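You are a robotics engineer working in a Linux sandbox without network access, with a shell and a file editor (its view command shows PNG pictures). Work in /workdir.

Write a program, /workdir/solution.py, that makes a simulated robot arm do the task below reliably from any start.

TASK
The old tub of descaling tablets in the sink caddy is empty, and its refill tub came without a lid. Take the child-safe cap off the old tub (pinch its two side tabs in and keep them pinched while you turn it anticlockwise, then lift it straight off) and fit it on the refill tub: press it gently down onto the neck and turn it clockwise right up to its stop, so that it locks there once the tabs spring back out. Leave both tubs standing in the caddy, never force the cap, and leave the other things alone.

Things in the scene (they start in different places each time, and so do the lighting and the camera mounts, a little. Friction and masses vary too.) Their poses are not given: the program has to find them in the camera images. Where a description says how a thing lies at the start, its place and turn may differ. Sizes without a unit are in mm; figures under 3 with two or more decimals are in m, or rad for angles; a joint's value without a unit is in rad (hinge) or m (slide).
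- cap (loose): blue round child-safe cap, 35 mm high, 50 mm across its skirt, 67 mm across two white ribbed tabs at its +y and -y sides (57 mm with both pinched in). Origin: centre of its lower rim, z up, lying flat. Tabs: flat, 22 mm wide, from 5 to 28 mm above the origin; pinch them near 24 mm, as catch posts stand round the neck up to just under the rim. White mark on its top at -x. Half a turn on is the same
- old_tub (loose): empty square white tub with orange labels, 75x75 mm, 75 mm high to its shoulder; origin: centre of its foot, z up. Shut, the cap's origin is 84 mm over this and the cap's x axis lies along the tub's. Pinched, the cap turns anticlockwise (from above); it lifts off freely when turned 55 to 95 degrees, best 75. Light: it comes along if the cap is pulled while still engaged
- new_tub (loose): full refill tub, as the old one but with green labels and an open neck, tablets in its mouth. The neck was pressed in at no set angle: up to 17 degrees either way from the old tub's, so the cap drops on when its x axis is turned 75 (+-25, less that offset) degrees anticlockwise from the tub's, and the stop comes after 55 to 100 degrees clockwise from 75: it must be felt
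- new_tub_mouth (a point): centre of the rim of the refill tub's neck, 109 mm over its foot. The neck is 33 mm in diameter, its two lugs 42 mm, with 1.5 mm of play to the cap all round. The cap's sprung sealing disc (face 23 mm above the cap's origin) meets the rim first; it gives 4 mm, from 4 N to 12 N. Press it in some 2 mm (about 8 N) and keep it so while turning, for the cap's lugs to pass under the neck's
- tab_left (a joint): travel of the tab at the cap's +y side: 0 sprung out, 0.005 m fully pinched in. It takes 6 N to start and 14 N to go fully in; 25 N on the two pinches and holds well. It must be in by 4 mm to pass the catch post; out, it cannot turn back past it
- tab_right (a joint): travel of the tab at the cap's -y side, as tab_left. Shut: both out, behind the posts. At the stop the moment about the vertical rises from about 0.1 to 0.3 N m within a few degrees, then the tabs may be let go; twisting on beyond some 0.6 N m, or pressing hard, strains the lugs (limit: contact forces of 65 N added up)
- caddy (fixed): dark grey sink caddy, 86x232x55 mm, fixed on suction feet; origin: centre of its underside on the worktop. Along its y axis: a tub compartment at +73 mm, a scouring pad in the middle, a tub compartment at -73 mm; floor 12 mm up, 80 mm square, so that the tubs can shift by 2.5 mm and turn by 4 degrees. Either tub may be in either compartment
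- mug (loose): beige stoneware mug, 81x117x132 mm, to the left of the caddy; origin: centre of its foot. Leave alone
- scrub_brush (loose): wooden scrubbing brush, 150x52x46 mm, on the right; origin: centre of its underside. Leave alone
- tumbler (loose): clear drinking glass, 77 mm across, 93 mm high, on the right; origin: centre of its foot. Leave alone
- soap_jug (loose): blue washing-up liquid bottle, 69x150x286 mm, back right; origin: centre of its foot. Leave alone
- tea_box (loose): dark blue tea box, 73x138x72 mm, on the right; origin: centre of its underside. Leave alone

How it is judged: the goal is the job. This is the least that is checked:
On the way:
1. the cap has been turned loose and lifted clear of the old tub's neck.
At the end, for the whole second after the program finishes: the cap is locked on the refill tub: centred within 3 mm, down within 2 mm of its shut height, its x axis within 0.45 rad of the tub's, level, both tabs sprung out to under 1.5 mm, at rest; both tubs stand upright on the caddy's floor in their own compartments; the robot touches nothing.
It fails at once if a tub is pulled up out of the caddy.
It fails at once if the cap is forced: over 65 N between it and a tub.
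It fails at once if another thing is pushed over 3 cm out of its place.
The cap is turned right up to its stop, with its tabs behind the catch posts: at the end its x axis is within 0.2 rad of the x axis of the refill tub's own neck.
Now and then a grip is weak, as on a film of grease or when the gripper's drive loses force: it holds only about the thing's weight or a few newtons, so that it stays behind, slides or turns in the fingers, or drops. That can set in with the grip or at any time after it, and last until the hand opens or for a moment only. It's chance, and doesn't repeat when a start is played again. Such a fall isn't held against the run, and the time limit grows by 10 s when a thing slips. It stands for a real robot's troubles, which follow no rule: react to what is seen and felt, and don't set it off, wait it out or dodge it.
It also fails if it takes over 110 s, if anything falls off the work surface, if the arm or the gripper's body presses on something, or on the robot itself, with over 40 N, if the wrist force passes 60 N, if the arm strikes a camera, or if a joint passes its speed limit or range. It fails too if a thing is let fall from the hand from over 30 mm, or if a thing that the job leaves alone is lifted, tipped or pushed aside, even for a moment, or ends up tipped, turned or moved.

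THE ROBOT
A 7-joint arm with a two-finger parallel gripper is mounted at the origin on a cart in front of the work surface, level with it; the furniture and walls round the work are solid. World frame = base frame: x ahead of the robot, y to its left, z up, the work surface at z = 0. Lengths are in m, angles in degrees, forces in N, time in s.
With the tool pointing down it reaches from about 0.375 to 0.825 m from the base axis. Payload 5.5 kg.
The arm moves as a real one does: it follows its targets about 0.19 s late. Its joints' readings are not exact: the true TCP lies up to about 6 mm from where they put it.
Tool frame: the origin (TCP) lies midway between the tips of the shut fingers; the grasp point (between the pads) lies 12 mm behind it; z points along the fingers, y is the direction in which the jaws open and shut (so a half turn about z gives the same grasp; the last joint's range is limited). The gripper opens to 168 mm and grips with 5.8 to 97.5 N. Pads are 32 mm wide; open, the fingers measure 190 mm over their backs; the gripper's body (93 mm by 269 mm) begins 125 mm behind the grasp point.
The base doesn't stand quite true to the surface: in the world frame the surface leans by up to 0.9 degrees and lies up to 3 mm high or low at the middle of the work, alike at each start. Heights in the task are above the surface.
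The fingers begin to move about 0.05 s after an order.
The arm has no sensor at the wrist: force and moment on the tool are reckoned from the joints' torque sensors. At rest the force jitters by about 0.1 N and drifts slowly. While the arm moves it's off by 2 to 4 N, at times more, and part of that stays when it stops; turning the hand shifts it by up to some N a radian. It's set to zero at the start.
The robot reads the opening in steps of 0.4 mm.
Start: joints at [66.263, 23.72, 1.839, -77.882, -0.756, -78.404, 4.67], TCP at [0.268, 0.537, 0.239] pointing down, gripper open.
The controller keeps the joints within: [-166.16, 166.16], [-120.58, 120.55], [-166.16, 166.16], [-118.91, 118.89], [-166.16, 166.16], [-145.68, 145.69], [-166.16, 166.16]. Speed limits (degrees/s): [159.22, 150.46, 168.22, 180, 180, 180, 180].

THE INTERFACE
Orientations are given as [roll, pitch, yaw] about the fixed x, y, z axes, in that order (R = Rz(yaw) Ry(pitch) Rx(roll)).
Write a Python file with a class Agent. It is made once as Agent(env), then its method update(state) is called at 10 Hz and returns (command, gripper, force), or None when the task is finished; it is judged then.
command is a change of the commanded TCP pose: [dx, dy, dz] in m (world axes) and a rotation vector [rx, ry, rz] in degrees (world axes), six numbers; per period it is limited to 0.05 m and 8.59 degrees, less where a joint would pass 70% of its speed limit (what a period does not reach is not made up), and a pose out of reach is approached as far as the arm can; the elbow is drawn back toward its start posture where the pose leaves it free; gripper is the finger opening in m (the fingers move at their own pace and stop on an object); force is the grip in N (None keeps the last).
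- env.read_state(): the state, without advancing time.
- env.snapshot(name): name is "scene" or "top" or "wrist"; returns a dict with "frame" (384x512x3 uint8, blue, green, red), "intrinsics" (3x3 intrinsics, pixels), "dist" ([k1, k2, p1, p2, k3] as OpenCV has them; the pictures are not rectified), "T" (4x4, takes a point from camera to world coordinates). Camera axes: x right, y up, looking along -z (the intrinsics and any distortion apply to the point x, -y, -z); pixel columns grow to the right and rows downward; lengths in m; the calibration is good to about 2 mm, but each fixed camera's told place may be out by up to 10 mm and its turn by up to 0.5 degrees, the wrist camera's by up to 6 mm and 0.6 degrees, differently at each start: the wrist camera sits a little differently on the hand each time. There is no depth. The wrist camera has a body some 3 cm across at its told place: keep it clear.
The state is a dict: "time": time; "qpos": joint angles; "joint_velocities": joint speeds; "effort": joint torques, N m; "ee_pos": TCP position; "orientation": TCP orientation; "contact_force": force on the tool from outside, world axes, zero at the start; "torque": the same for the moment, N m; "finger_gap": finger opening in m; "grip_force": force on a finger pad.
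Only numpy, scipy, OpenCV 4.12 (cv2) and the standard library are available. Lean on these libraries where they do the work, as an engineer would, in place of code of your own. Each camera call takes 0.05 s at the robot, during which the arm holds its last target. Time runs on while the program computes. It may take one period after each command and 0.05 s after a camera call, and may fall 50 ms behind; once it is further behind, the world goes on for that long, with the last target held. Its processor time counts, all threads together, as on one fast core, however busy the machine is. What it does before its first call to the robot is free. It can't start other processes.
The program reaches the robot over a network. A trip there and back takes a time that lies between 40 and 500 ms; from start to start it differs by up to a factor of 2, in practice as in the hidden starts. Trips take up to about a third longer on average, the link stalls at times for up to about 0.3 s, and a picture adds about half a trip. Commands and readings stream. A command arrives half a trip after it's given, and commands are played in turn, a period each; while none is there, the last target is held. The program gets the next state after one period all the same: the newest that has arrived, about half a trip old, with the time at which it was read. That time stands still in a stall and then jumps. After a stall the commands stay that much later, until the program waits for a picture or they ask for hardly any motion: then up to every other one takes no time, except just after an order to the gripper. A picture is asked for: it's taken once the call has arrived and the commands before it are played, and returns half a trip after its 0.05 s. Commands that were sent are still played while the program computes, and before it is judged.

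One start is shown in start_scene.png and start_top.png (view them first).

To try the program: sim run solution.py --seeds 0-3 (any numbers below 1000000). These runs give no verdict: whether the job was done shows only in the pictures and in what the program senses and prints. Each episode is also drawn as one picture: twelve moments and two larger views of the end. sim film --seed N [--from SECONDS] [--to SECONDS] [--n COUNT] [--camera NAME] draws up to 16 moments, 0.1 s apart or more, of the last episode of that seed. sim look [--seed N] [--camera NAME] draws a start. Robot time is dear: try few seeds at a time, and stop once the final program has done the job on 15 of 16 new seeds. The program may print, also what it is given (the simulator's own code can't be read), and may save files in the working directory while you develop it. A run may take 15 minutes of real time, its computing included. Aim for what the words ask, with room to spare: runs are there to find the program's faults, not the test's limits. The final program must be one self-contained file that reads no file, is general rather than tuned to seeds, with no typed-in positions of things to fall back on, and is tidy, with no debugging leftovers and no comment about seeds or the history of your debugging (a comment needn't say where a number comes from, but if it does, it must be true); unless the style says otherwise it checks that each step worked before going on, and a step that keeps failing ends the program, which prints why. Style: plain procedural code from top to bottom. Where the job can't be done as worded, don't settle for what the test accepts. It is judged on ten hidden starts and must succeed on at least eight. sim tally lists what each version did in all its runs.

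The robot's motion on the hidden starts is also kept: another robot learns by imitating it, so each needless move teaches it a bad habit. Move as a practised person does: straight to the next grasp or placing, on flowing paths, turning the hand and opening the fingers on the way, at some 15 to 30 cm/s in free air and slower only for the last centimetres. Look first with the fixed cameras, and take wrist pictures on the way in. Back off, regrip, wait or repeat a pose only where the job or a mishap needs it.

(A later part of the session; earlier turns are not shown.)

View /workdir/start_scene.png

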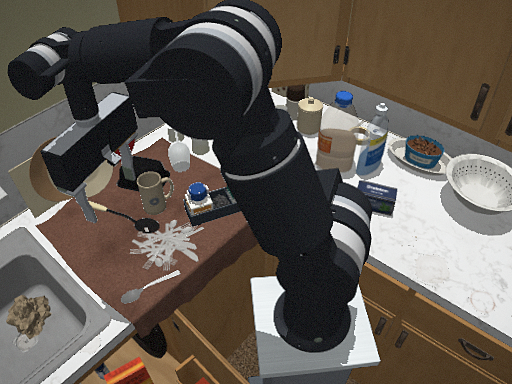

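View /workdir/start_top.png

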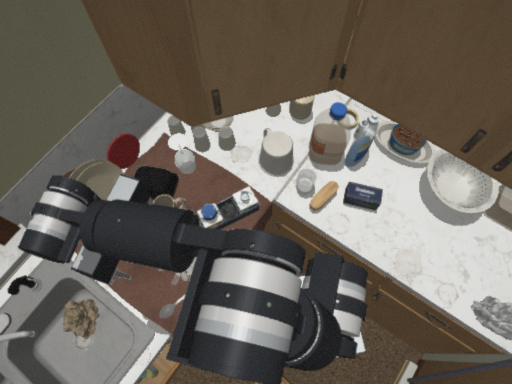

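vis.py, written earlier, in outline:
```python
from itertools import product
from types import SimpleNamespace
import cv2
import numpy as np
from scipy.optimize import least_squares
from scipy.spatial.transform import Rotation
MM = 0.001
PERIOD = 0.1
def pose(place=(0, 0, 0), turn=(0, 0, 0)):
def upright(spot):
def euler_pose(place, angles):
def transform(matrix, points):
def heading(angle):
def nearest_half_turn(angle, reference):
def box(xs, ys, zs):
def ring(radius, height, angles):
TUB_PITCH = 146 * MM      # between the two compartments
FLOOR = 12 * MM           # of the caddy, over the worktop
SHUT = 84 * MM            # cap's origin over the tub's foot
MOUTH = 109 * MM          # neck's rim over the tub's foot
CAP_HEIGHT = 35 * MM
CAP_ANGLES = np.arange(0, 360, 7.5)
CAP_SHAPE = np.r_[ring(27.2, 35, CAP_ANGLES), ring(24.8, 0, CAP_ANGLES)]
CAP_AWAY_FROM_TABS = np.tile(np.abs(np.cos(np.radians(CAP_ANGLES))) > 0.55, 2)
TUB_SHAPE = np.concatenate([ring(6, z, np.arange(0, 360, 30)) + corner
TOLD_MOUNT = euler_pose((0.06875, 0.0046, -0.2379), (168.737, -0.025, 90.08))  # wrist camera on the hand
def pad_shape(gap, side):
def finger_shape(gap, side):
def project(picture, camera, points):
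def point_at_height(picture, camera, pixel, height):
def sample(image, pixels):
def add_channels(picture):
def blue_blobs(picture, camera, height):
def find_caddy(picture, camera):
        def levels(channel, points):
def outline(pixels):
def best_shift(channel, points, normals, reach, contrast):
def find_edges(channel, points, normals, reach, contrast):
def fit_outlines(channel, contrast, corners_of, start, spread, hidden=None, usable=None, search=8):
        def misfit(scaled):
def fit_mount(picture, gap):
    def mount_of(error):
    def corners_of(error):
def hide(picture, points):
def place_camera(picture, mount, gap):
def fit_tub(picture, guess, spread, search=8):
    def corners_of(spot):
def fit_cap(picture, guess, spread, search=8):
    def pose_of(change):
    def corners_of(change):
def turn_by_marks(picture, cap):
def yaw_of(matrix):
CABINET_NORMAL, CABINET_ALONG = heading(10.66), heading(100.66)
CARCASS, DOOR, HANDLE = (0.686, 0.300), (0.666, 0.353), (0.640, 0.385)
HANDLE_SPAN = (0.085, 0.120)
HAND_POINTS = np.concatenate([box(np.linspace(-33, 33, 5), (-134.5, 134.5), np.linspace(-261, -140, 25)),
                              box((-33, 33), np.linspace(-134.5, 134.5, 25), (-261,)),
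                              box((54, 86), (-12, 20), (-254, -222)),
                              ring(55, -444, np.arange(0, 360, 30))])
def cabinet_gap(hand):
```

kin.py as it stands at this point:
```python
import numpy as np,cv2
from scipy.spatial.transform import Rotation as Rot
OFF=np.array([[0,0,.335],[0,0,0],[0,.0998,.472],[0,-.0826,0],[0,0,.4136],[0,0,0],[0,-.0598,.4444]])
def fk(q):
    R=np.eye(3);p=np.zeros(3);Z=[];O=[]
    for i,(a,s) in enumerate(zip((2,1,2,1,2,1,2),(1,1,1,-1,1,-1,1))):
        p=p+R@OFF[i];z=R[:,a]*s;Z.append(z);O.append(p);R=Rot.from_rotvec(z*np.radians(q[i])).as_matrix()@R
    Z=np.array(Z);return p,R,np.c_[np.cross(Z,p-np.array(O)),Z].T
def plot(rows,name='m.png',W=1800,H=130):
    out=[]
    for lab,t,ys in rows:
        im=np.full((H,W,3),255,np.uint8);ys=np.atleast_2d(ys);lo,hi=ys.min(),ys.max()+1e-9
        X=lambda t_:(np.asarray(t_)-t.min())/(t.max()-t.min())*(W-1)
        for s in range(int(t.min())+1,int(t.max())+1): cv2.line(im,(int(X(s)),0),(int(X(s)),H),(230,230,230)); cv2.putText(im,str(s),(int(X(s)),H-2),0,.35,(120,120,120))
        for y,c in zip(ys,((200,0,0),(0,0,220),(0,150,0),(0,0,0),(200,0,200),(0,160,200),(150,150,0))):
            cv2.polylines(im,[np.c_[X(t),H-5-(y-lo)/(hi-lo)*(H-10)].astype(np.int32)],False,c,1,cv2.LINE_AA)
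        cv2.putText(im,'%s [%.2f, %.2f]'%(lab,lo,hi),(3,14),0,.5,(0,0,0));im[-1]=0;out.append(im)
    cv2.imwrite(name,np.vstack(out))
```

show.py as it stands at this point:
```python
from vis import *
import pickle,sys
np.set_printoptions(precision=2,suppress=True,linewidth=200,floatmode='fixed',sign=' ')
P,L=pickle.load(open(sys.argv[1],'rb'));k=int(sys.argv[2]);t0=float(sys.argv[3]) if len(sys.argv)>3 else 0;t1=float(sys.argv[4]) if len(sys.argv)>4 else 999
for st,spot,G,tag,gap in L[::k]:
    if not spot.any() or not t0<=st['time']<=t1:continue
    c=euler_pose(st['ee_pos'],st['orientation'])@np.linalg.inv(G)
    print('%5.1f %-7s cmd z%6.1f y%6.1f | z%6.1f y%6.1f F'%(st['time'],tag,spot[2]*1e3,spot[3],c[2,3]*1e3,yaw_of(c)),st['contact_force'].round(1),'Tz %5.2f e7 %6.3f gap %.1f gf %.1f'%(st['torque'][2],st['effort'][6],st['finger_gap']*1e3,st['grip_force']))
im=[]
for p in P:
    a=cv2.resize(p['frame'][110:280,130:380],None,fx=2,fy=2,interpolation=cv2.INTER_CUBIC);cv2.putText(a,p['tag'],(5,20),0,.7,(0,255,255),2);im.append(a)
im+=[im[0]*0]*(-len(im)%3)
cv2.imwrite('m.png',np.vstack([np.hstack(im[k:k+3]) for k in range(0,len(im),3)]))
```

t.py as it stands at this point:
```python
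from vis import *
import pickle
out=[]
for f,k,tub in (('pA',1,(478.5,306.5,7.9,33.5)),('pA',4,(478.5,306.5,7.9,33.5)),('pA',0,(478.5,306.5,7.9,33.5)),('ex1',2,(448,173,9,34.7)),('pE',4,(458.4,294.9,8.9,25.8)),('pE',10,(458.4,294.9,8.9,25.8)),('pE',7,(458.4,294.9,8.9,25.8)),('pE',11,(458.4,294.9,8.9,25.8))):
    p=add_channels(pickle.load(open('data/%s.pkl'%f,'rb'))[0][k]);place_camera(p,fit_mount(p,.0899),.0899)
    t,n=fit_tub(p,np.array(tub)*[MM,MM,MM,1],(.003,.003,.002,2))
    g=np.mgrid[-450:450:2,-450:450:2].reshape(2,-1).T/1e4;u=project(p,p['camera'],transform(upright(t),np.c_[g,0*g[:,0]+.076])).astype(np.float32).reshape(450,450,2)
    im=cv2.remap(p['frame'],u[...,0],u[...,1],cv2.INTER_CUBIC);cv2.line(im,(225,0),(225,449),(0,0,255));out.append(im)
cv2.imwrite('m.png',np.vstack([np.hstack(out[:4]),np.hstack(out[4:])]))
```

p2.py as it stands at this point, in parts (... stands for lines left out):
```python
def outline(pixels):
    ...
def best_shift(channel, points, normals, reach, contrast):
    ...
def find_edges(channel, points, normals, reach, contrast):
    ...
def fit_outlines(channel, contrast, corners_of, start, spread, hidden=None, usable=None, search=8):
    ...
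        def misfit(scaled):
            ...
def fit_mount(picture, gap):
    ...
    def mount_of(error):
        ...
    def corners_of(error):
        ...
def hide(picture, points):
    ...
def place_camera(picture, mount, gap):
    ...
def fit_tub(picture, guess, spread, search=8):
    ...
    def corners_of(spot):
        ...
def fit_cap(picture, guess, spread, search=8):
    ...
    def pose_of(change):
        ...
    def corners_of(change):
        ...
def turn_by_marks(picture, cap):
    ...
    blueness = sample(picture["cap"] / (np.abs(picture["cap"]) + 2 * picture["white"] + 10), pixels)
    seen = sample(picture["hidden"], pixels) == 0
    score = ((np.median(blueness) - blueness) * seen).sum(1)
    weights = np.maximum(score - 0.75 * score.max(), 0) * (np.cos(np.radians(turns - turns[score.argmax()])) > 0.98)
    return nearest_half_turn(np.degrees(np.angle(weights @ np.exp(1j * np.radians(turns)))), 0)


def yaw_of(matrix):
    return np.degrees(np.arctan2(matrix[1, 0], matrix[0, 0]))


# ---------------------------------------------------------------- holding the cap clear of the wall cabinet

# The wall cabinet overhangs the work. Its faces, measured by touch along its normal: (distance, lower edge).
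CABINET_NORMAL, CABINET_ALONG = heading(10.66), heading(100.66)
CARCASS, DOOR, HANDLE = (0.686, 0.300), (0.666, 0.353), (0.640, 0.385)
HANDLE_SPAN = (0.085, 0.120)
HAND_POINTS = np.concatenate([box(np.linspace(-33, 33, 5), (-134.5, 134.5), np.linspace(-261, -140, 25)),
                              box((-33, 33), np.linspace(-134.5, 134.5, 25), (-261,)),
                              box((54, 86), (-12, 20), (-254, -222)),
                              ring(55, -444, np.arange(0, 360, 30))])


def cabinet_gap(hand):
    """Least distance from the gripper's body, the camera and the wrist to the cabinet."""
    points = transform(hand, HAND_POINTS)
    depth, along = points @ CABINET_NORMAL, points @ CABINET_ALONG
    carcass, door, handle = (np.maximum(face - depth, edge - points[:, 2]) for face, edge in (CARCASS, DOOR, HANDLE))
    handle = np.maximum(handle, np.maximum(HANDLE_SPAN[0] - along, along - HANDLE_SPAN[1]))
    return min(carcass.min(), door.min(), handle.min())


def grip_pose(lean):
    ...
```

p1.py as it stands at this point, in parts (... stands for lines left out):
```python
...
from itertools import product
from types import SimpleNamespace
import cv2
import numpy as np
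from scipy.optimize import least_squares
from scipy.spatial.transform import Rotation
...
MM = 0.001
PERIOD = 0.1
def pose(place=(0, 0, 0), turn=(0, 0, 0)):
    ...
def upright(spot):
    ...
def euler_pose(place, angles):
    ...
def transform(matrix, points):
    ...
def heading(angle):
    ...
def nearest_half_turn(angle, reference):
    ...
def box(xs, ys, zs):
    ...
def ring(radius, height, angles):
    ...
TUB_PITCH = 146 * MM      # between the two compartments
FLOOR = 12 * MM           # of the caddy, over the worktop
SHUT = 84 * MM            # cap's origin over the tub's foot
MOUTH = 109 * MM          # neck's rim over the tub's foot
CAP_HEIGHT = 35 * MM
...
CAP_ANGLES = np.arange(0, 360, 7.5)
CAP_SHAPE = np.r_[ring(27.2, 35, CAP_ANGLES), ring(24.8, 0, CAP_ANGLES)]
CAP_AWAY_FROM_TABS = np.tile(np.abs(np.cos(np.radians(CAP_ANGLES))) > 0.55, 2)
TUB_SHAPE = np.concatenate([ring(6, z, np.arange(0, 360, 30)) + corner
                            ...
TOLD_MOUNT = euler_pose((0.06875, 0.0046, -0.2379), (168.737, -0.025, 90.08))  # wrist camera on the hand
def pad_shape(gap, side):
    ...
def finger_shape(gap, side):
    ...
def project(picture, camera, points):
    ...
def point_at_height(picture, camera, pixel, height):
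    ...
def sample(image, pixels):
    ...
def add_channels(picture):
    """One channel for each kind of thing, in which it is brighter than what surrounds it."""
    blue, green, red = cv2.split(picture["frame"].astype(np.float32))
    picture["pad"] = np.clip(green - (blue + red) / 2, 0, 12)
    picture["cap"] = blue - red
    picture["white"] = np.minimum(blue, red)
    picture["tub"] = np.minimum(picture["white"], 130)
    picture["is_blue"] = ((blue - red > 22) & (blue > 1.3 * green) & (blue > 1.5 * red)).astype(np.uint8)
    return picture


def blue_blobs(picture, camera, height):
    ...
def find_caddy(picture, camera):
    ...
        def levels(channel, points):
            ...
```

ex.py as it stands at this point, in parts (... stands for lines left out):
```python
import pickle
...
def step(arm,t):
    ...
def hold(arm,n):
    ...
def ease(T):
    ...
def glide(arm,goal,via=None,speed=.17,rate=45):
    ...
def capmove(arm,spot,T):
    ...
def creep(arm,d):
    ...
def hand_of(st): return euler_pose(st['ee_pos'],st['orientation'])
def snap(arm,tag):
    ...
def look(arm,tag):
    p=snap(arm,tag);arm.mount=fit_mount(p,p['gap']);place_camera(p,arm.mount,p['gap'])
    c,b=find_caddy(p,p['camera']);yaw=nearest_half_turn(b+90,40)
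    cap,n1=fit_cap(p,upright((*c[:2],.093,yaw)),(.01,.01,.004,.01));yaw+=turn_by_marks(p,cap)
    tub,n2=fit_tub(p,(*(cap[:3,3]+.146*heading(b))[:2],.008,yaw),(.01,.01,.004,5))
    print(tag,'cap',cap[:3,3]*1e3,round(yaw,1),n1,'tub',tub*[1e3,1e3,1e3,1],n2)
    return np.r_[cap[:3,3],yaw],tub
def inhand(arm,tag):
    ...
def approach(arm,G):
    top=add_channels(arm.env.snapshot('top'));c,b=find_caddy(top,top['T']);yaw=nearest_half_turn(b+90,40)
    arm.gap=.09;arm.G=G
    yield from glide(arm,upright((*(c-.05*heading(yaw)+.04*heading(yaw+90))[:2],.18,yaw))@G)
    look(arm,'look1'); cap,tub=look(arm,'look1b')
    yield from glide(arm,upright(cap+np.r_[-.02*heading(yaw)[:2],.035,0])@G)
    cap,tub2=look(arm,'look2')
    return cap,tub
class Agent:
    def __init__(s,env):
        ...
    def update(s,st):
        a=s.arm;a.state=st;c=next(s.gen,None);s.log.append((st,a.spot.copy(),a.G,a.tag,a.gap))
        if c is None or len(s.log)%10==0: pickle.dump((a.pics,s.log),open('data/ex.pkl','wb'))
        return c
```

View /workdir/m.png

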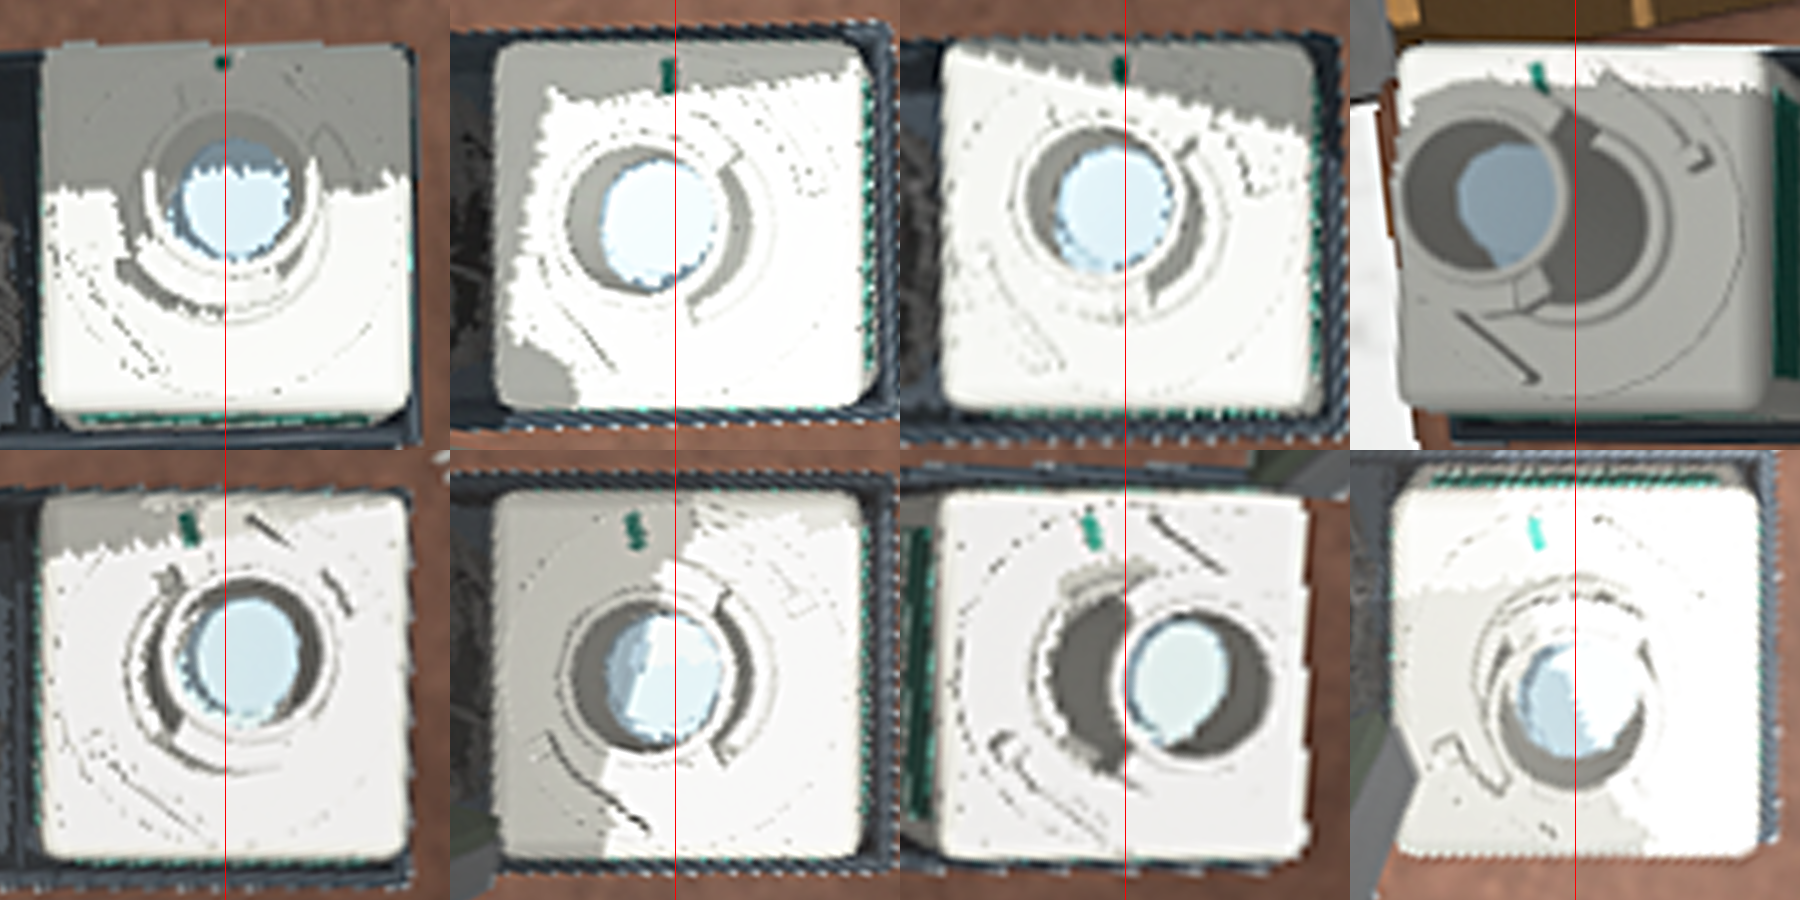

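```bash
cd /workdir; python3 - <<'E'
s=open('p2.py').read()
s=s.replace('''def yaw_of(matrix):''','''def neck_turn(picture, tub):
    """How far the refill tub's neck is turned from the tub, by the green mark at its foot; None if unseen."""
    turns = np.r_[-24:24.1:0.5, 156:204.1:0.5]
    points = np.stack([ring(radius, 76, turns) for radius in np.linspace(27.5, 32.5, 6)], axis=1)
    pixels = project(picture, picture["camera"], transform(upright(tub), points))
    greenness = (sample(picture["green"], pixels) * (sample(picture["hidden"], pixels) == 0)).mean(1)
    if greenness.max() - np.median(greenness) < 15:
        return None
    weights = np.maximum(greenness - (greenness.max() + np.median(greenness)) / 2, 0)
    return np.average(nearest_half_turn(turns, 0), weights=weights)


def yaw_of(matrix):''')
open('p2.py','w').write(s)
s=open('p1.py').read()
s=s.replace('''    picture["cap"] = blue - red
''','''    picture["cap"] = blue - red
    picture["green"] = green - red
''');open('p1.py','w').write(s)
s=open('ex.py').read()
s=s.replace("1e3,1],n2)","1e3,1],n2,'neck',neck_turn(p,tub));arm.neck=neck_turn(p,tub) or getattr(arm,'neck',0)").replace("look(arm,'look1'); cap,tub=look(arm,'look1b')","yield from hold(arm,2);cap,tub=look(arm,'look1')")
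s=s.replace("    cap,tub2=look","    yield from hold(arm,2);cap,tub2=look").replace("a.state=st;","a.state=st;a.hist.append(st);").replace("pics=[],","pics=[],hist=[],")
s+='''
def wrench(st):
    R=hand_of(st)[:3,:3];return R.T@st['contact_force'],R.T@st['torque']
def lever(arm):
    F,T=np.diff(np.array([wrench(s) for s in arm.hist]),axis=0).transpose(1,0,2)
    r=least_squares(lambda r:(np.cross(r,F)-T).ravel(),np.zeros(3)).x;print('lever',r);arm.r=r
def twist(arm):
    F,T=wrench(arm.state);return -(T-np.cross(arm.r,F))[2]
'''
open('ex.py','w').write(s)
E
cat > j1.py <<'E'
def job(arm):
    G=grip_pose(15);cap,tub=yield from approach(arm,G);lever(arm);nk=tub[3]+arm.neck
    yield from glide(arm,upright(cap)@G,via=(upright(cap)@G@pose((0,0,-.025)))[:3,3],speed=.08);arm.spot=cap.copy();arm.tag='close'
    yield from hold(arm,3);arm.gap=.045
    yield from hold(arm,10);inhand(arm,'gripped');arm.tag='turn'
    yield from capmove(arm,cap+[0,0,0,72],2.2);yield from hold(arm,3);inhand(arm,'turned');arm.tag='lift'
    yield from capmove(arm,arm.spot+[0,0,.033,0],1.);yield from hold(arm,2);inhand(arm,'lifted')
    yield from capmove(arm,(*tub[:2],cap[2]+.034,nk+70),1.3);yield from hold(arm,2)
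    p,c=inhand(arm,'above');hide(p,transform(c,np.r_[CAP_SHAPE*[1.08,1.08,1],box((-16,16),(-31,31),(0,30))]));t,n=fit_tub(p,tub,(.003,.003,.001,2),3);print(t*[1e3,1e3,1e3,1],n)
    d=t[:2]-c[:2,3];print('corr',d*1e3);g=(p['hand']@np.linalg.inv(arm.G))[:2,3]+d
    yield from capmove(arm,(*g,cap[2]+.029,nk+70),.5);yield from hold(arm,6);f0=arm.state['contact_force'][2];arm.tag='down'
    while arm.state['contact_force'][2]-f0<6 and arm.spot[2]>cap[2]-.008: yield from creep(arm,[0,0,-.0005 if arm.spot[2]>cap[2]+.006 else -.0002,0])
    yield from hold(arm,3);inhand(arm,'pressed');arm.tag='cw'
    if arm.spot[2]<cap[2]+.005:
        yield from capmove(arm,np.r_[arm.spot[:3],nk+12],2);yield from hold(arm,6);t0=twist(arm);arm.tag='feel'
        while twist(arm)-t0<.4 and arm.spot[3]>nk-14: yield from creep(arm,[0,0,0,-.4])
    yield from hold(arm,6);inhand(arm,'stop');arm.tag='open';print('neck',nk)
    for g in np.arange(.057,.072,.002): arm.gap=g;yield from hold(arm,1)
    arm.gap=.09;yield from hold(arm,3)
    yield from capmove(arm,arm.spot+np.r_[-.02*heading(arm.spot[3])[:2],.05,0],.8);snap(arm,'end')
E
cat > show.py <<'E'
from vis import *
from kin import plot
import pickle,sys
np.set_printoptions(precision=2,suppress=True,linewidth=200)
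P,L=pickle.load(open(sys.argv[1],'rb'))
S=[l[0] for l in L];t=np.array([s['time'] for s in S]);g=lambda k:np.array([s[k] for s in S])
H=[euler_pose(s['ee_pos'],s['orientation']) for s in S];R=np.array(H)[:,:3,:3]
F=np.einsum('nji,nj->ni',R,g('contact_force'));T=np.einsum('nji,nj->ni',R,g('torque'))
k0=np.argmax(g('grip_force')>1)
r=least_squares(lambda r:(np.cross(r,np.diff(F[:k0],axis=0))-np.diff(T[:k0],axis=0)).ravel(),np.zeros(3)).x;print('lever',r)
C=np.array([h@np.linalg.inv(l[2]) for h,l in zip(H,L)]);sp=np.array([l[1] for l in L]);k=slice(k0-8,None)
sp[~sp.any(1)]=sp[sp.any(1)][0]
res=T-np.cross(r,F);d=np.array([0,0,.285])
plot([('yaw',t[k],[[yaw_of(c) for c in C[k]],sp[k,3]]),('z',t[k],[np.minimum(C[k,2,3]*1e3,105),np.minimum(sp[k,2]*1e3,105)]),('xy-cmd',t[k],np.clip((C[k,:2,3]-sp[k,:2]).T*1e3,-2,2)),('F',t[k],g('contact_force')[k].T),('Tz raw, comp',t[k],[-T[k,2],-res[k,2]]),('Txy at tcp',t[k],(T-np.cross(d,F))[k,:2].T),('res xy',t[k],res[k,:2].T),('gap',t[k],np.minimum(g('finger_gap')[k]*1e3,70)),('gf',t[k],g('grip_force')[k])],'a.png',H=150)
im=[]
for p in P:
    a=cv2.resize(p['frame'][110:280,130:380],None,fx=2,fy=2,interpolation=cv2.INTER_CUBIC);cv2.putText(a,p['tag'],(5,20),0,.7,(0,255,255),2);im.append(a)
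im+=[im[0]*0]*(-len(im)%3)
cv2.imwrite('m.png',np.vstack([np.hstack(im[k:k+3]) for k in range(0,len(im),3)]))
E
cat p1.py p2.py > vis.py; cat vis.py ex.py j1.py > probe.py; sim run probe.py --seeds 4; cp data/ex.pkl data/ex2.pkl; python3 show.py data/ex2.pkl
```

View /workdir/m.png

View /workdir/a.png

```text
seed 4: ran (38.14 s)
  peaks (forces smoothed over 0.04 s; joint_speed as a share of its limit): {'wrist_N': 13.88, 'joint_speed': 0.33}
  printed:
    look1 cap [520.61 163.66  92.63] 25.2 45 tub [456.91 294.88   7.75  25.62] 136 neck 14.409871076528223
    look2 cap [520.49 163.41  93.5 ] 25.1 52 tub [457.07 294.58   7.3   25.63] 128 neck 12.797634712430895
    lever [-0.05  0.03  0.15]
    gripped in hand [-2.59 -7.82  4.75] [-6.53 -0.86  0.  ] 44.1 24 gap 0.060287 world [521.97 155.06  97.6 ]
    turned in hand [-0.2   1.24 -0.08] [ 2.25  0.38 -0.  ] -0.2 32 gap 0.060287 world [520.12 163.18  93.07]
    lifted in hand [-0.16  1.12 -0.37] [1.44 0.63 0.  ] 0.3 30 gap 0.060287 world [519.63 163.45 126.3 ]
    above in hand [0.03 1.05 0.04] [ 1.7   0.25 -0.  ] 0.3 30 gap 0.060287 world [455.34 295.57 128.47]
    [459.3  294.98   7.57  25.69] 51
    corr [ 3.96 -0.59]
    pressed in hand [-0.09  1.37  0.12] [2.69 0.17 0.  ] -0.3 31 gap 0.060287 world [459.37 295.12  94.07]
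    stop in hand [-1.77 -6.22  8.71] [-1.58 -4.   -0.  ] 51.0 28 gap 0.060287 world [462.53 288.82 101.93]
    neck 38.41635488874327
seed 4 drawn, picture: /workdir/pics/film_11_4.png
1 run
lever [-0.05  0.03  0.15]
```

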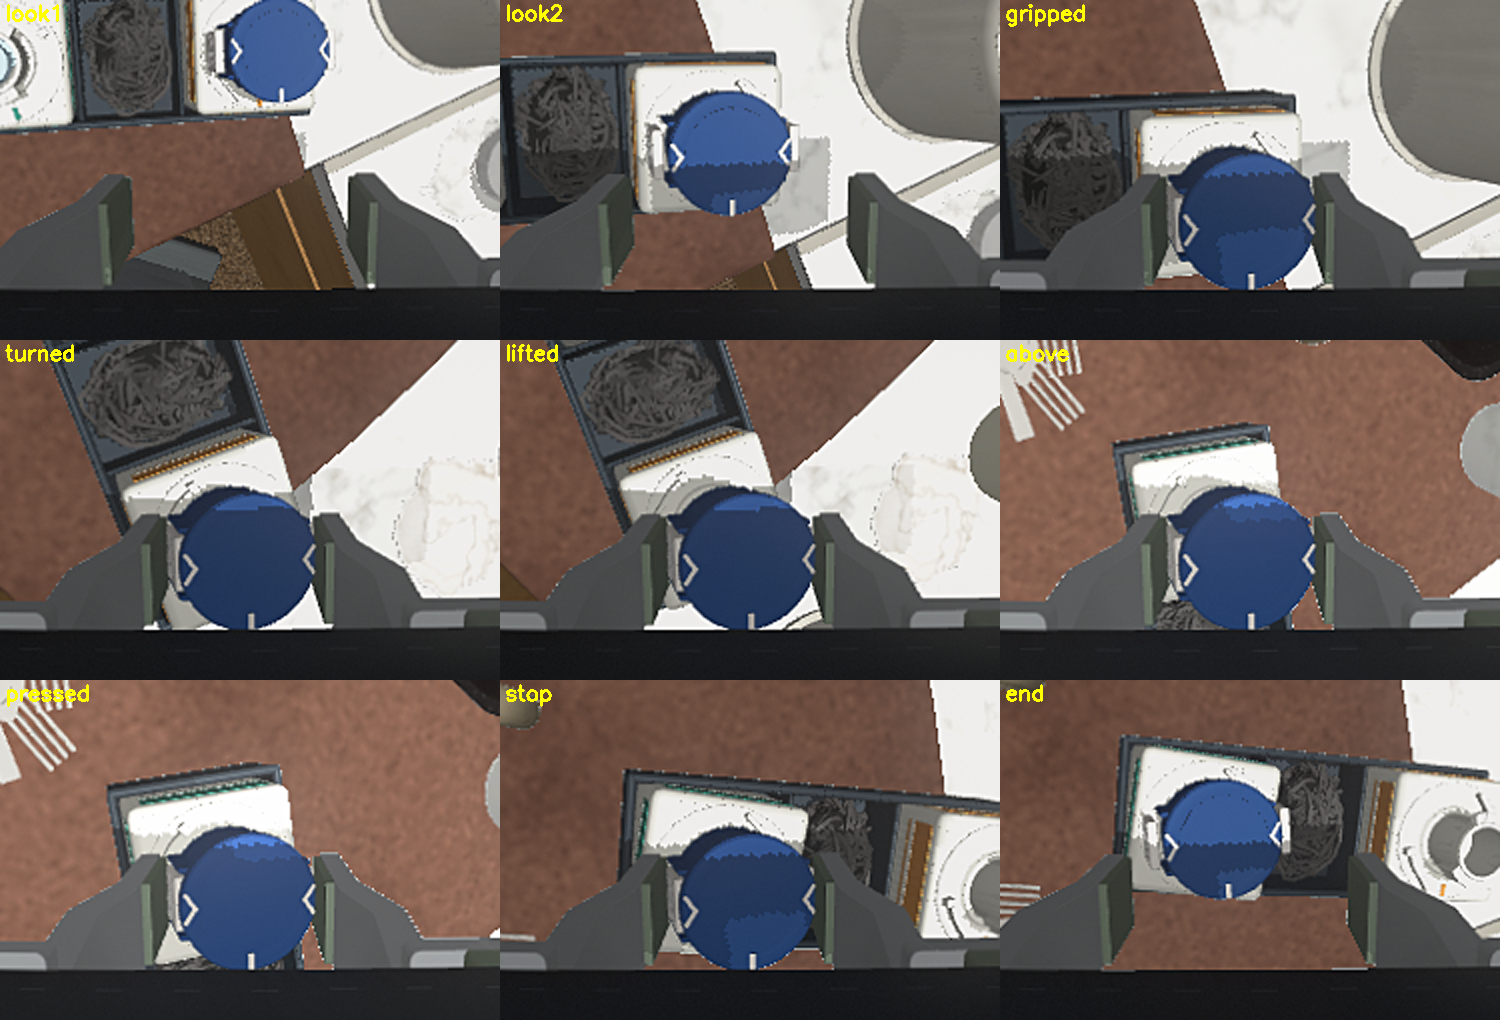

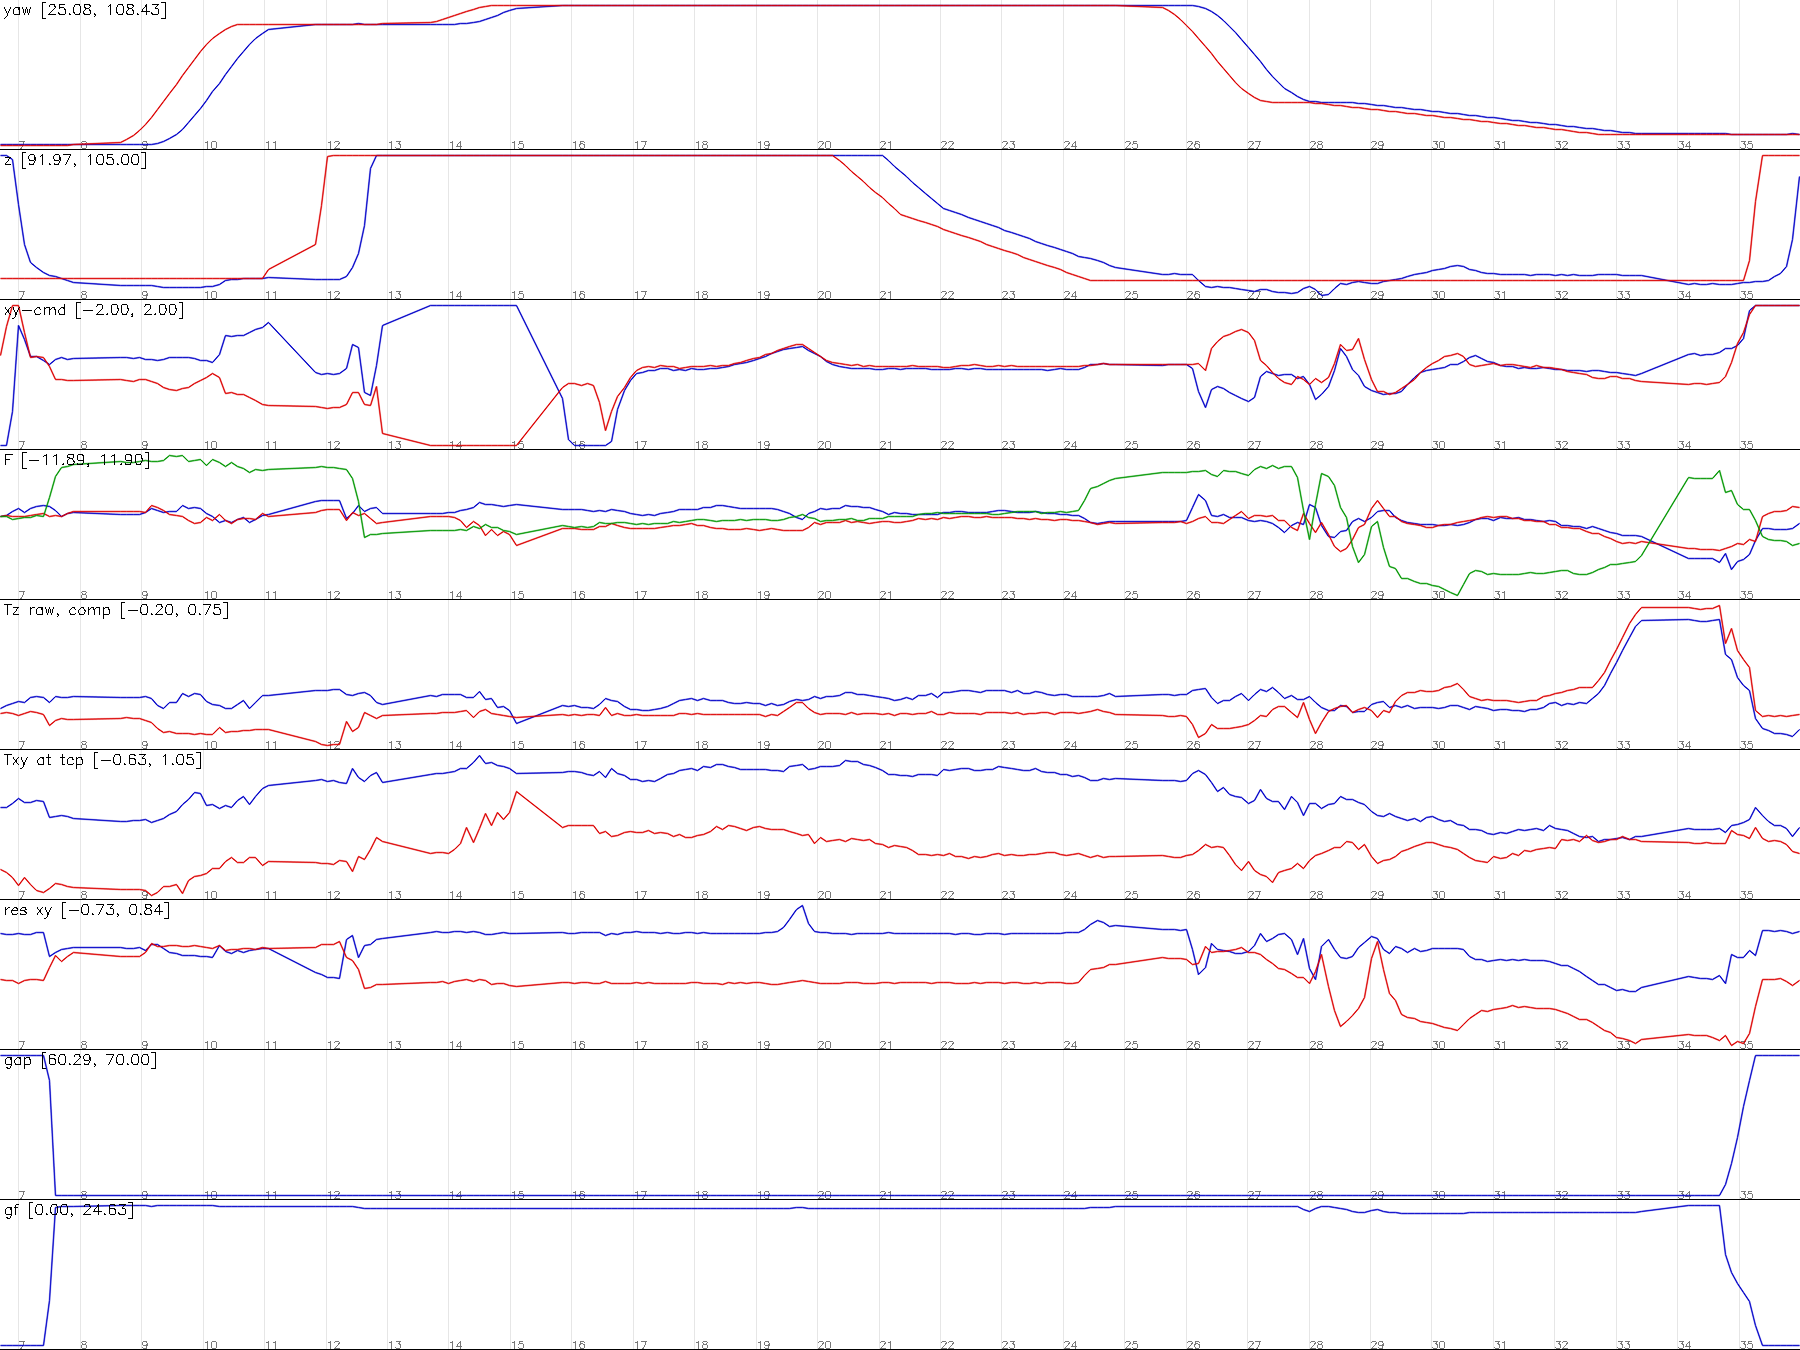

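```bash
cd /workdir; cat > j2.py <<'E'
def job(arm):
    n,t=CABINET_NORMAL,CABINET_ALONG;arm.gap=0
    yield from glide(arm,euler_pose((.42,.25,.2),(180,0,80)))
    for a,z,roll,d0 in [(.1,.15,0,.505),(.1,.125,0,.512),(.1,.11,0,.522),(.1,.14,15,.562),(.1,.14,20,.58),(.1,.108,15,.58),(.2,.14,0,.525)]:
        R=pose(turn=-t*roll)@euler_pose((0,0,0),(180,0,100.66));P=lambda d:pose(n*d+t*a+[0,0,z])@R
        yield from glide(arm,P(d0-.012));yield from glide(arm,P(d0));yield from hold(arm,6)
        f0=arm.state['contact_force'].copy();d=d0;tr=[]
        for i in range(90):
            d+=.0003;yield from step(arm,P(d))
            f=-(arm.state['contact_force']-f0)@n;tr.append((round(arm.state['ee_pos']@n*1000,1),round(f,1)))
            if f>4:break
        print(a,z,roll,np.array(tr[-4:]).tolist(),'model gap',cabinet_gap(hand_of(arm.state)))
        yield from glide(arm,P(d-.035))
E
cat vis.py ex.py j2.py > probe.py; sim run probe.py --seeds 26; python3 - <<'E'
from vis import *
import pickle
P,L=pickle.load(open('data/ex2.pkl','rb'))
for st,sp,G,tag,gap in L:
    if 31.8<st['time']<35.4:
        H=euler_pose(st['ee_pos'],st['orientation']);F=H[:3,:3].T@st['contact_force'];T=H[:3,:3].T@st['torque']
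        print(round(st['time'],1),round(sp[3],1),round(yaw_of(H@np.linalg.inv(G)),2),round(-(T-np.cross([-.047,.033,.15],F))[2],2),st['contact_force'].round(1),gap,st['finger_gap'],round(st['grip_force'],1))
E
```

```text
seed 26: ran (62.13 s)
  peaks (forces smoothed over 0.04 s; joint_speed as a share of its limit): {'wrist_N': 31.97, 'joint_speed': 0.27}
  printed:
    0.1 0.15 0 [[510.6, -0.2], [510.9, 0.1], [510.9, 2.0], [511.0, 4.3]] model gap -0.005721469289630909
    0.1 0.125 0 [[534.3, -0.5], [534.6, -0.4], [534.9, 3.2], [534.7, 7.6]] model gap -0.003446799492380803
    0.1 0.11 0 [[534.5, -0.4], [534.7, -0.4], [535.0, 2.9], [534.8, 7.2]] model gap -0.0035529985535940334
    0.1 0.14 15 [[576.6, 0.4], [576.9, 0.6], [576.9, 3.5], [576.9, 6.9]] model gap -0.008039550939949514
    0.1 0.14 20 [[598.7, 1.0], [599.0, 1.2], [599.3, 1.6], [599.3, 4.5]] model gap -0.00868503021323952
    0.1 0.108 15 [[591.4, 0.6], [591.5, 2.1], [591.6, 3.9], [591.7, 5.3]] model gap -0.009940145686876622
    0.2 0.14 0 [[549.4, 1.3], [549.7, 1.1], [550.0, 0.8], [550.3, 0.6]] model gap -0.018835756287441607
seed 26 drawn, picture: /workdir/pics/film_12_26.png
1 run
31.8 35.2 37.96 0.13 [ 0.6  0.6 -8.2] 0.045 0.060287 23.3
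31.9 34.8 37.57 0.14 [ 0.8  0.1 -8. ] 0.045 0.060287 23.3
32.0 34.4 37.17 0.15 [ 0.7  0.2 -7.9] 0.045 0.060287 23.3
32.1 34.0 36.77 0.16 [-0.1 -0.5 -7.7] 0.045 0.060287 23.3
32.2 33.6 36.37 0.17 [-0.1 -0.5 -7.8] 0.045 0.060287 23.2
32.3 33.2 35.96 0.18 [-0.3 -0.6 -8.2] 0.045 0.060287 23.2
32.4 32.8 35.56 0.2 [-0.3 -0.6 -8.3] 0.045 0.060287 23.2
32.5 32.4 35.16 0.19 [-0.5 -1.2 -8.4] 0.045 0.060287 23.2
32.6 32.0 34.76 0.2 [-0.2 -1.4 -8.1] 0.045 0.060287 23.2
32.7 31.6 34.36 0.24 [-0.5 -1.5 -7.6] 0.045 0.060287 23.3
32.8 31.6 33.97 0.3 [-0.9 -1.9 -7.2] 0.045 0.060287 23.3
32.9 31.6 33.58 0.38 [-1.2 -2.3 -6.7] 0.045 0.060287 23.3
33.0 31.6 33.18 0.45 [-1.4 -2.8 -6.7] 0.045 0.060287 23.3
33.1 31.6 32.79 0.54 [-1.7 -3.1 -6.5] 0.045 0.060287 23.3
33.2 31.6 32.4 0.63 [-1.8 -2.9 -6.3] 0.045 0.060287 23.3
33.3 31.6 32.03 0.7 [-1.8 -3.2 -6.3] 0.045 0.060287 23.4
33.4 31.6 31.81 0.74 [-1.9 -2.9 -5.2] 0.057 0.060287 23.5
34.2 31.6 31.68 0.76 [-5.7 -4.   8.1] 0.059000000000000004 0.060287 24.5
34.3 31.6 31.68 0.75 [-5.6 -4.1  8. ] 0.061000000000000006 0.060287 24.5
34.4 31.6 31.68 0.75 [-5.7 -4.1  8. ] 0.063 0.060287 24.5
34.5 31.6 31.68 0.75 [-5.7 -4.1  7.9] 0.065 0.060287 24.5
34.6 31.6 31.68 0.75 [-5.7 -4.2  8. ] 0.067 0.060287 24.5
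34.7 31.6 31.68 0.78 [-6.4 -4.3  9.2] 0.069 0.060287 24.6
34.8 31.6 31.64 0.51 [-4.8 -3.9  5.6] 0.07100000000000001 0.061009 15.9
34.9 31.6 31.62 0.62 [-7.6 -3.6  5.9] 0.09 0.062453 12.8
35.0 31.6 31.62 0.47 [-6.1 -3.2  3.4] 0.09 0.064258 10.9
35.1 31.6 31.61 0.4 [-5.8 -3.3  2.6] 0.09 0.066424 9.2
35.2 31.6 31.6 0.35 [-5.1 -2.5  2.7] 0.09 0.068229 7.6
35.3 31.6 31.59 0.05 [-2.6 -2.7  0.8] 0.09 0.070034 3.5
35.4 31.6 31.58 -0.0 [-0.6  1.4 -1.9] 0.09 0.074366 0.0
```

```bash
cd /workdir; python3 - <<'E'
s=open('p2.py').read()
s=s.replace("(0.686, 0.300), (0.666, 0.353), (0.640, 0.385)","(0.686, 0.305), (0.666, 0.351), (0.642, 0.400)").replace("HANDLE_SPAN = (0.085, 0.120)","HANDLE_SPAN, DOOR_END = (0.088, 0.116), 0.165")
s=s.replace("    return min(carcass.min(), door.min(), handle.min())","    return min(carcass.min(), np.maximum(door, along - DOOR_END).min(), handle.min())")
open('p2.py','w').write(s)
E
cat p1.py p2.py > vis.py; cat > t.py <<'E'
from vis import *
import pickle
np.set_printoptions(precision=0,suppress=True,linewidth=200)
def reach(H): return np.linalg.norm(transform(H,np.array([0,0,-.4444]))-(0,0,.335))
def grip(lean,pitch,yaw=0): return pose(turn=(0,0,yaw))@pose((0,0,.022),(0,-pitch,0))@pose((0,0,-.022))@grip_pose(lean)
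def room(G,xy,y0,a,b,lift=True):
    Hs=[upright((*xy,.094,y0+k))@G for k in np.linspace(a,b,8)]+[upright((*xy,.094+.031,y0+b))@G]*lift
    return min(map(cabinet_gap,Hs))*1e3,min(map(reach,Hs))*1e3
for s,cf,far,near,th in pickle.load(open('data/dist.pkl','rb')):
    if th<-90:continue
    y=th+90;old,new=(far,near) if cf else (near,far);r=[];q=[]
    for lean,pitch in ((0,0),(5,0),(10,0),(15,0),(20,0),(15,8),(20,8)):
        G=grip(lean,pitch);a=room(G,old,y,0,68);b=room(G,new,y,-6,66);r.append(min(a[0],b[0]));q.append(min(a[1],b[1]))
    t=[]
    for lean,pitch,dl in ((0,0,0),(0,15,0),(15,0,0),(10,12,0),(0,15,-20)): t.append(room(grip(lean,pitch,dl),old,y,0,24,False))
    u=[]
    for pitch in (0,10,18):
        G=grip(0,pitch,-90);a=room(G,old,y,24,68);b=room(G,new,y,-6,66);u.append((min(a[0],b[0]),min(a[1],b[1])))
    print('%2d %d %4.0f'%(s,cf,th),np.array(r),np.array(q)[[2,4,6]],*(['| first',np.array(t)[:,0],np.array(t)[1,1:],'| skirt',np.array(u).ravel()] if max(r[:4])<8 else []))
E
python3 t.py
```

```text
 0 1  -56 [-47. -35. -18. -12.   5.  -4.   9.] [541. 473. 448.] | first [-22.   1.   2.  17.  28.] [524.] | skirt [-17. 608.   3. 541.  22. 487.]
 1 1  -32 [-24. -22.  -7.   1.  11. -10.   7.] [485. 409. 398.] | first [-22. -16.   5.  10.   9.] [534.] | skirt [  8. 556.  25. 485.  49. 426.]
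 2 1  -69 [-47. -44. -26. -11.   1.  -7.   6.] [564. 493. 473.] | first [-16.  18.  -3.  26.  28.] [524.] | skirt [-36. 633. -18. 564. -12. 508.]
 3 1  -56 [-59. -53. -35. -19.  -5. -19.  -6.] [550. 480. 458.] | first [-41. -16. -15.   1.  20.] [542.] | skirt [-37. 618. -17. 550.   6. 495.]
 4 1  -64 [-17.   1.  10.  19.  33.  29.  37.] [519. 445. 429.]
 5 0  -45 [15. 31. 46. 60. 71. 59. 70.] [432. 361. 346.]
 6 0  -81 [-38. -21.  -6.   2.   3.  11.  21.] [548. 485. 452.] | first [ 7. 46. 19. 49. 52.] [531.] | skirt [-24. 610. -26. 548. -31. 499.]
 7 1  -44 [-40. -21.  -8.   1.  15.   2.  14.] [503. 430. 414.] | first [-16.  -3.   5.  20.  28.] [519.] | skirt [  9. 573.  28. 503.  53. 445.]
 9 0  -42 [-4.  4. 19. 33. 44. 33. 44.] [450. 376. 365.]
10 1  -78 [ 7. 22. 34. 38. 45. 48. 58.] [502. 436. 408.]
11 0  -54 [-19. -10.   1.  17.  31.  17.  32.] [522. 455. 428.]
12 1  -42 [ 2.  4. 21. 36. 49. 34. 45.] [460. 388. 372.]
13 1  -54 [-8. -5. 13. 28. 42. 29. 42.] [504. 438. 410.]
14 0  -50 [-90. -70. -54. -46. -31. -48. -31.] [594. 522. 502.] | first [-9.  7. 25. 32. 33.] [553.] | skirt [-62. 663. -64. 594. -57. 537.]
15 0  -70 [ 3. 22. 39. 52. 59. 58. 68.] [488. 422. 394.]
16 1  -50 [-6. -5. 12. 27. 41. 27. 41.] [497. 429. 404.]
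17 0  -57 [-47. -37. -19.  -5.   3.  -5.   7.] [539. 469. 447.] | first [13. 34. 40. 51. 71.] [497.] | skirt [-41. 607. -30. 539. -22. 484.]
18 0  -39 [-27. -26. -10.   3.  10. -10.   5.] [509. 434. 421.] | first [51. 54. 87. 78. 84.] [474.] | skirt [-17. 580.   1. 509.  14. 450.]
19 0  -66 [-2. -1. 15. 30. 43. 34. 47.] [518. 450. 425.]
20 0  -78 [ 8. 23. 27. 36. 45. 51. 56.] [506. 444. 411.]
21 0  -52 [ 9. 26. 43. 56. 68. 57. 69.] [459. 391. 369.]
22 0  -50 [-54. -50. -32. -17.  -3. -17.  -3.] [527. 453. 439.] | first [ 8. 33. 35. 46. 60.] [491.] | skirt [-52. 598. -37. 528. -26. 469.]
23 1  -57 [-45. -39. -22.  -7.   4. -11.   2.] [577. 504. 487.] | first [-26.  -2.  -2.  13.  26.] [539.] | skirt [-23. 646.   1. 577.  17. 520.]
25 1  -49 [ 2.  8. 23. 38. 49. 37. 49.] [463. 392. 375.]
26 0  -58 [33. 50. 65. 76. 88. 78. 89.] [458. 385. 365.]
27 1  -78 [-47. -34. -18.  -4.  -1.   4.  14.] [559. 493. 464.] | first [-5. 40. -2. 27. 37.] [513.] | skirt [-33. 623. -35. 559. -38. 507.]
28 1  -50 [-16.  -9.   4.  20.  35.  19.  33.] [513. 446. 420.]
29 1  -47 [ 5. 24. 40. 54. 66. 52. 65.] [456. 387. 366.]
30 0  -61 [ 69.  85.  96. 110. 122. 112. 127.] [422. 351. 335.]
32 0  -40 [-75. -57. -42. -33. -21. -41. -26.] [557. 482. 468.] | first [20. 26. 52. 47. 43.] [522.] | skirt [-62. 629. -45. 557. -29. 498.]
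33 1  -48 [ 4. 24. 40. 54. 66. 52. 65.] [461. 394. 370.]
34 0  -54 [29. 46. 61. 74. 84. 74. 84.] [453. 388. 361.]
35 0  -35 [-28. -13.   1.   5.  20.   1.  13.] [482. 407. 395.] | first [59. 69. 94. 93. 96.] [451.] | skirt [  0. 553.  20. 482.  32. 423.]
```

```bash
cd /workdir; cat > t.py <<'E'
from vis import *
import pickle
np.set_printoptions(precision=0,suppress=True,linewidth=200)
def reach(H): return np.linalg.norm(transform(H,np.array([0,0,-.4444]))-(0,0,.335))
def grip(lean,pitch,yaw=0): return pose(turn=(0,0,yaw))@pose((0,0,.022),(0,-pitch,0))@pose((0,0,-.022))@grip_pose(lean)
def room(G,xy,y0,a,b,lift=True):
    Hs=[upright((*xy,.094,y0+k))@G for k in np.linspace(a,b,6)]+[upright((*xy,.094+.031,y0+b))@G]*lift
    return min(min(map(cabinet_gap,Hs))*1e3,min(map(reach,Hs))*1e3-462)
D=[d for d in pickle.load(open('data/dist.pkl','rb')) if d[-1]>-90]+[(8,0,(.52,.24),(.40,.32),-35),(24,1,(.59,.16),(.535,.295),-68),(31,1,(.57,.245),(.465,.345),-43)]
for s,cf,far,near,th in D:
    y=th+90;old,new=(far,near) if cf else (near,far)
    def both(g,a=0): G=grip(*g);return min(room(G,old,y,a,68),room(G,new,y,-6,66))
    def best(f,gs): r=[(round(f(g)),g) for g in gs];return max(r,key=lambda a:min(a[0],12))
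    a=best(both,[(l,0,0) for l in range(0,21,2)])
    if a[0]>=8: print(s,a);continue
    print(s,cf,th,a,'+pitch',best(both,list(product(range(0,21,3),range(-10,21,5),[0]))),'+d',best(both,list(product(range(0,16,5),range(0,21,5),[-20]))),'d30',best(both,list(product(range(0,16,5),range(0,21,5),[-32]))),
      'skirt',best(lambda g:both(g,24),[(0,p,d) for p in range(0,22,3) for d in (-62,-70,-80,-90)]),'first',best(lambda g:room(grip(*g),old,y,0,24,False),[(l,p,0) for l in range(0,17,4) for p in range(0,21,5)]))
E
python3 t.py
```

```text
0 True -56.5 (5, (20, 0, 0)) +pitch (4, (18, 5, 0)) +d (0, (15, 10, -20)) d30 (7, (15, 10, -32)) skirt (12, (0, 9, -62)) first (12, (0, 20, 0))
1 True -32.5 (-2, (12, 0, 0)) +pitch (-2, (12, 0, 0)) +d (-5, (15, 0, -20)) d30 (3, (15, 0, -32)) skirt (16, (0, 3, -90)) first (18, (12, 15, 0))
2 True -69.0 (1, (20, 0, 0)) +pitch (1, (18, 10, 0)) +d (10, (15, 15, -20)) d30 (12, (5, 20, -32)) skirt (14, (0, 15, -62)) first (18, (0, 15, 0))
3 True -56.5 (-5, (20, 0, 0)) +pitch (-11, (18, 0, 0)) +d (-9, (15, 15, -20)) d30 (0, (15, 15, -32)) skirt (15, (0, 12, -70)) first (15, (8, 20, 0))
4 (16, (14, 0, 0))
5 (15, (0, 0, 0))
6 False -81.0 (4, (18, 0, 0)) +pitch (14, (15, 10, 0)) +d (16, (10, 15, -20)) d30 (25, (0, 15, -32)) skirt (-8, (0, 21, -62)) first (23, (0, 5, 0))
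7 True -43.5 (-1, (14, 0, 0)) +pitch (3, (15, -5, 0)) +d (3, (15, 0, -20)) d30 (4, (10, 10, -32)) skirt (12, (0, 6, -70)) first (20, (8, 15, 0))
9 (8, (6, 0, 0))
10 (13, (2, 0, 0))
11 (14, (14, 0, 0))
12 (12, (8, 0, 0))
13 (13, (10, 0, 0))
14 False -49.5 (-31, (20, 0, 0)) +pitch (-36, (18, 0, 0)) +d (-32, (15, 20, -20)) d30 (-20, (15, 20, -32)) skirt (-9, (0, 21, -62)) first (17, (0, 20, 0))
15 (19, (4, 0, 0))
16 (12, (10, 0, 0))
17 False -57.0 (3, (20, 0, 0)) +pitch (3, (18, 5, 0)) +d (0, (15, 10, -20)) d30 (7, (15, 10, -32)) skirt (13, (0, 18, -62)) first (13, (0, 0, 0))
18 False -39.0 (2, (16, 0, 0)) +pitch (3, (15, 0, 0)) +d (1, (15, 5, -20)) d30 (2, (15, 0, -32)) skirt (13, (0, 9, -80)) first (51, (0, 0, 0))
19 (15, (10, 0, 0))
20 (15, (2, 0, 0))
21 (17, (2, 0, 0))
22 False -50.5 (-8, (18, 0, 0)) +pitch (-8, (18, 0, 0)) +d (-12, (15, 10, -20)) d30 (-6, (15, 10, -32)) skirt (4, (0, 18, -62)) first (19, (0, 5, 0))
23 True -57.0 (4, (20, 0, 0)) +pitch (1, (18, 0, 0)) +d (-2, (15, 15, -20)) d30 (7, (10, 20, -32)) skirt (19, (0, 9, -70)) first (18, (4, 20, 0))
25 (12, (6, 0, 0))
26 (33, (0, 0, 0))
27 True -78.5 (-1, (18, 0, 0)) +pitch (8, (18, 10, 0)) +d (15, (10, 15, -20)) d30 (16, (0, 15, -32)) skirt (-3, (0, 21, -62)) first (15, (0, 5, 0))
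28 (17, (14, 0, 0))
29 (13, (2, 0, 0))
30 (26, (0, 0, 0))
32 False -40.5 (-21, (20, 0, 0)) +pitch (-26, (18, 0, 0)) +d (-27, (15, 20, -20)) d30 (-18, (15, 20, -32)) skirt (2, (0, 21, -70)) first (20, (0, 0, 0))
33 (12, (2, 0, 0))
34 (29, (0, 0, 0))
35 False -35.0 (2, (12, 0, 0)) +pitch (6, (12, -5, 0)) +d (-6, (15, 0, -20)) d30 (7, (15, 0, -32)) skirt (19, (0, 3, -80)) first (58, (0, 0, 0))
8 (8, (12, 0, 0))
24 1 -68 (-10, (20, 0, 0)) +pitch (-8, (18, 15, 0)) +d (0, (15, 20, -20)) d30 (7, (10, 20, -32)) skirt (12, (0, 21, -62)) first (16, (0, 20, 0))
31 1 -43 (-9, (20, 0, 0)) +pitch (-14, (18, 0, 0)) +d (-15, (15, 15, -20)) d30 (-9, (15, 15, -32)) skirt (12, (0, 12, -80)) first (10, (16, 15, 0))
```

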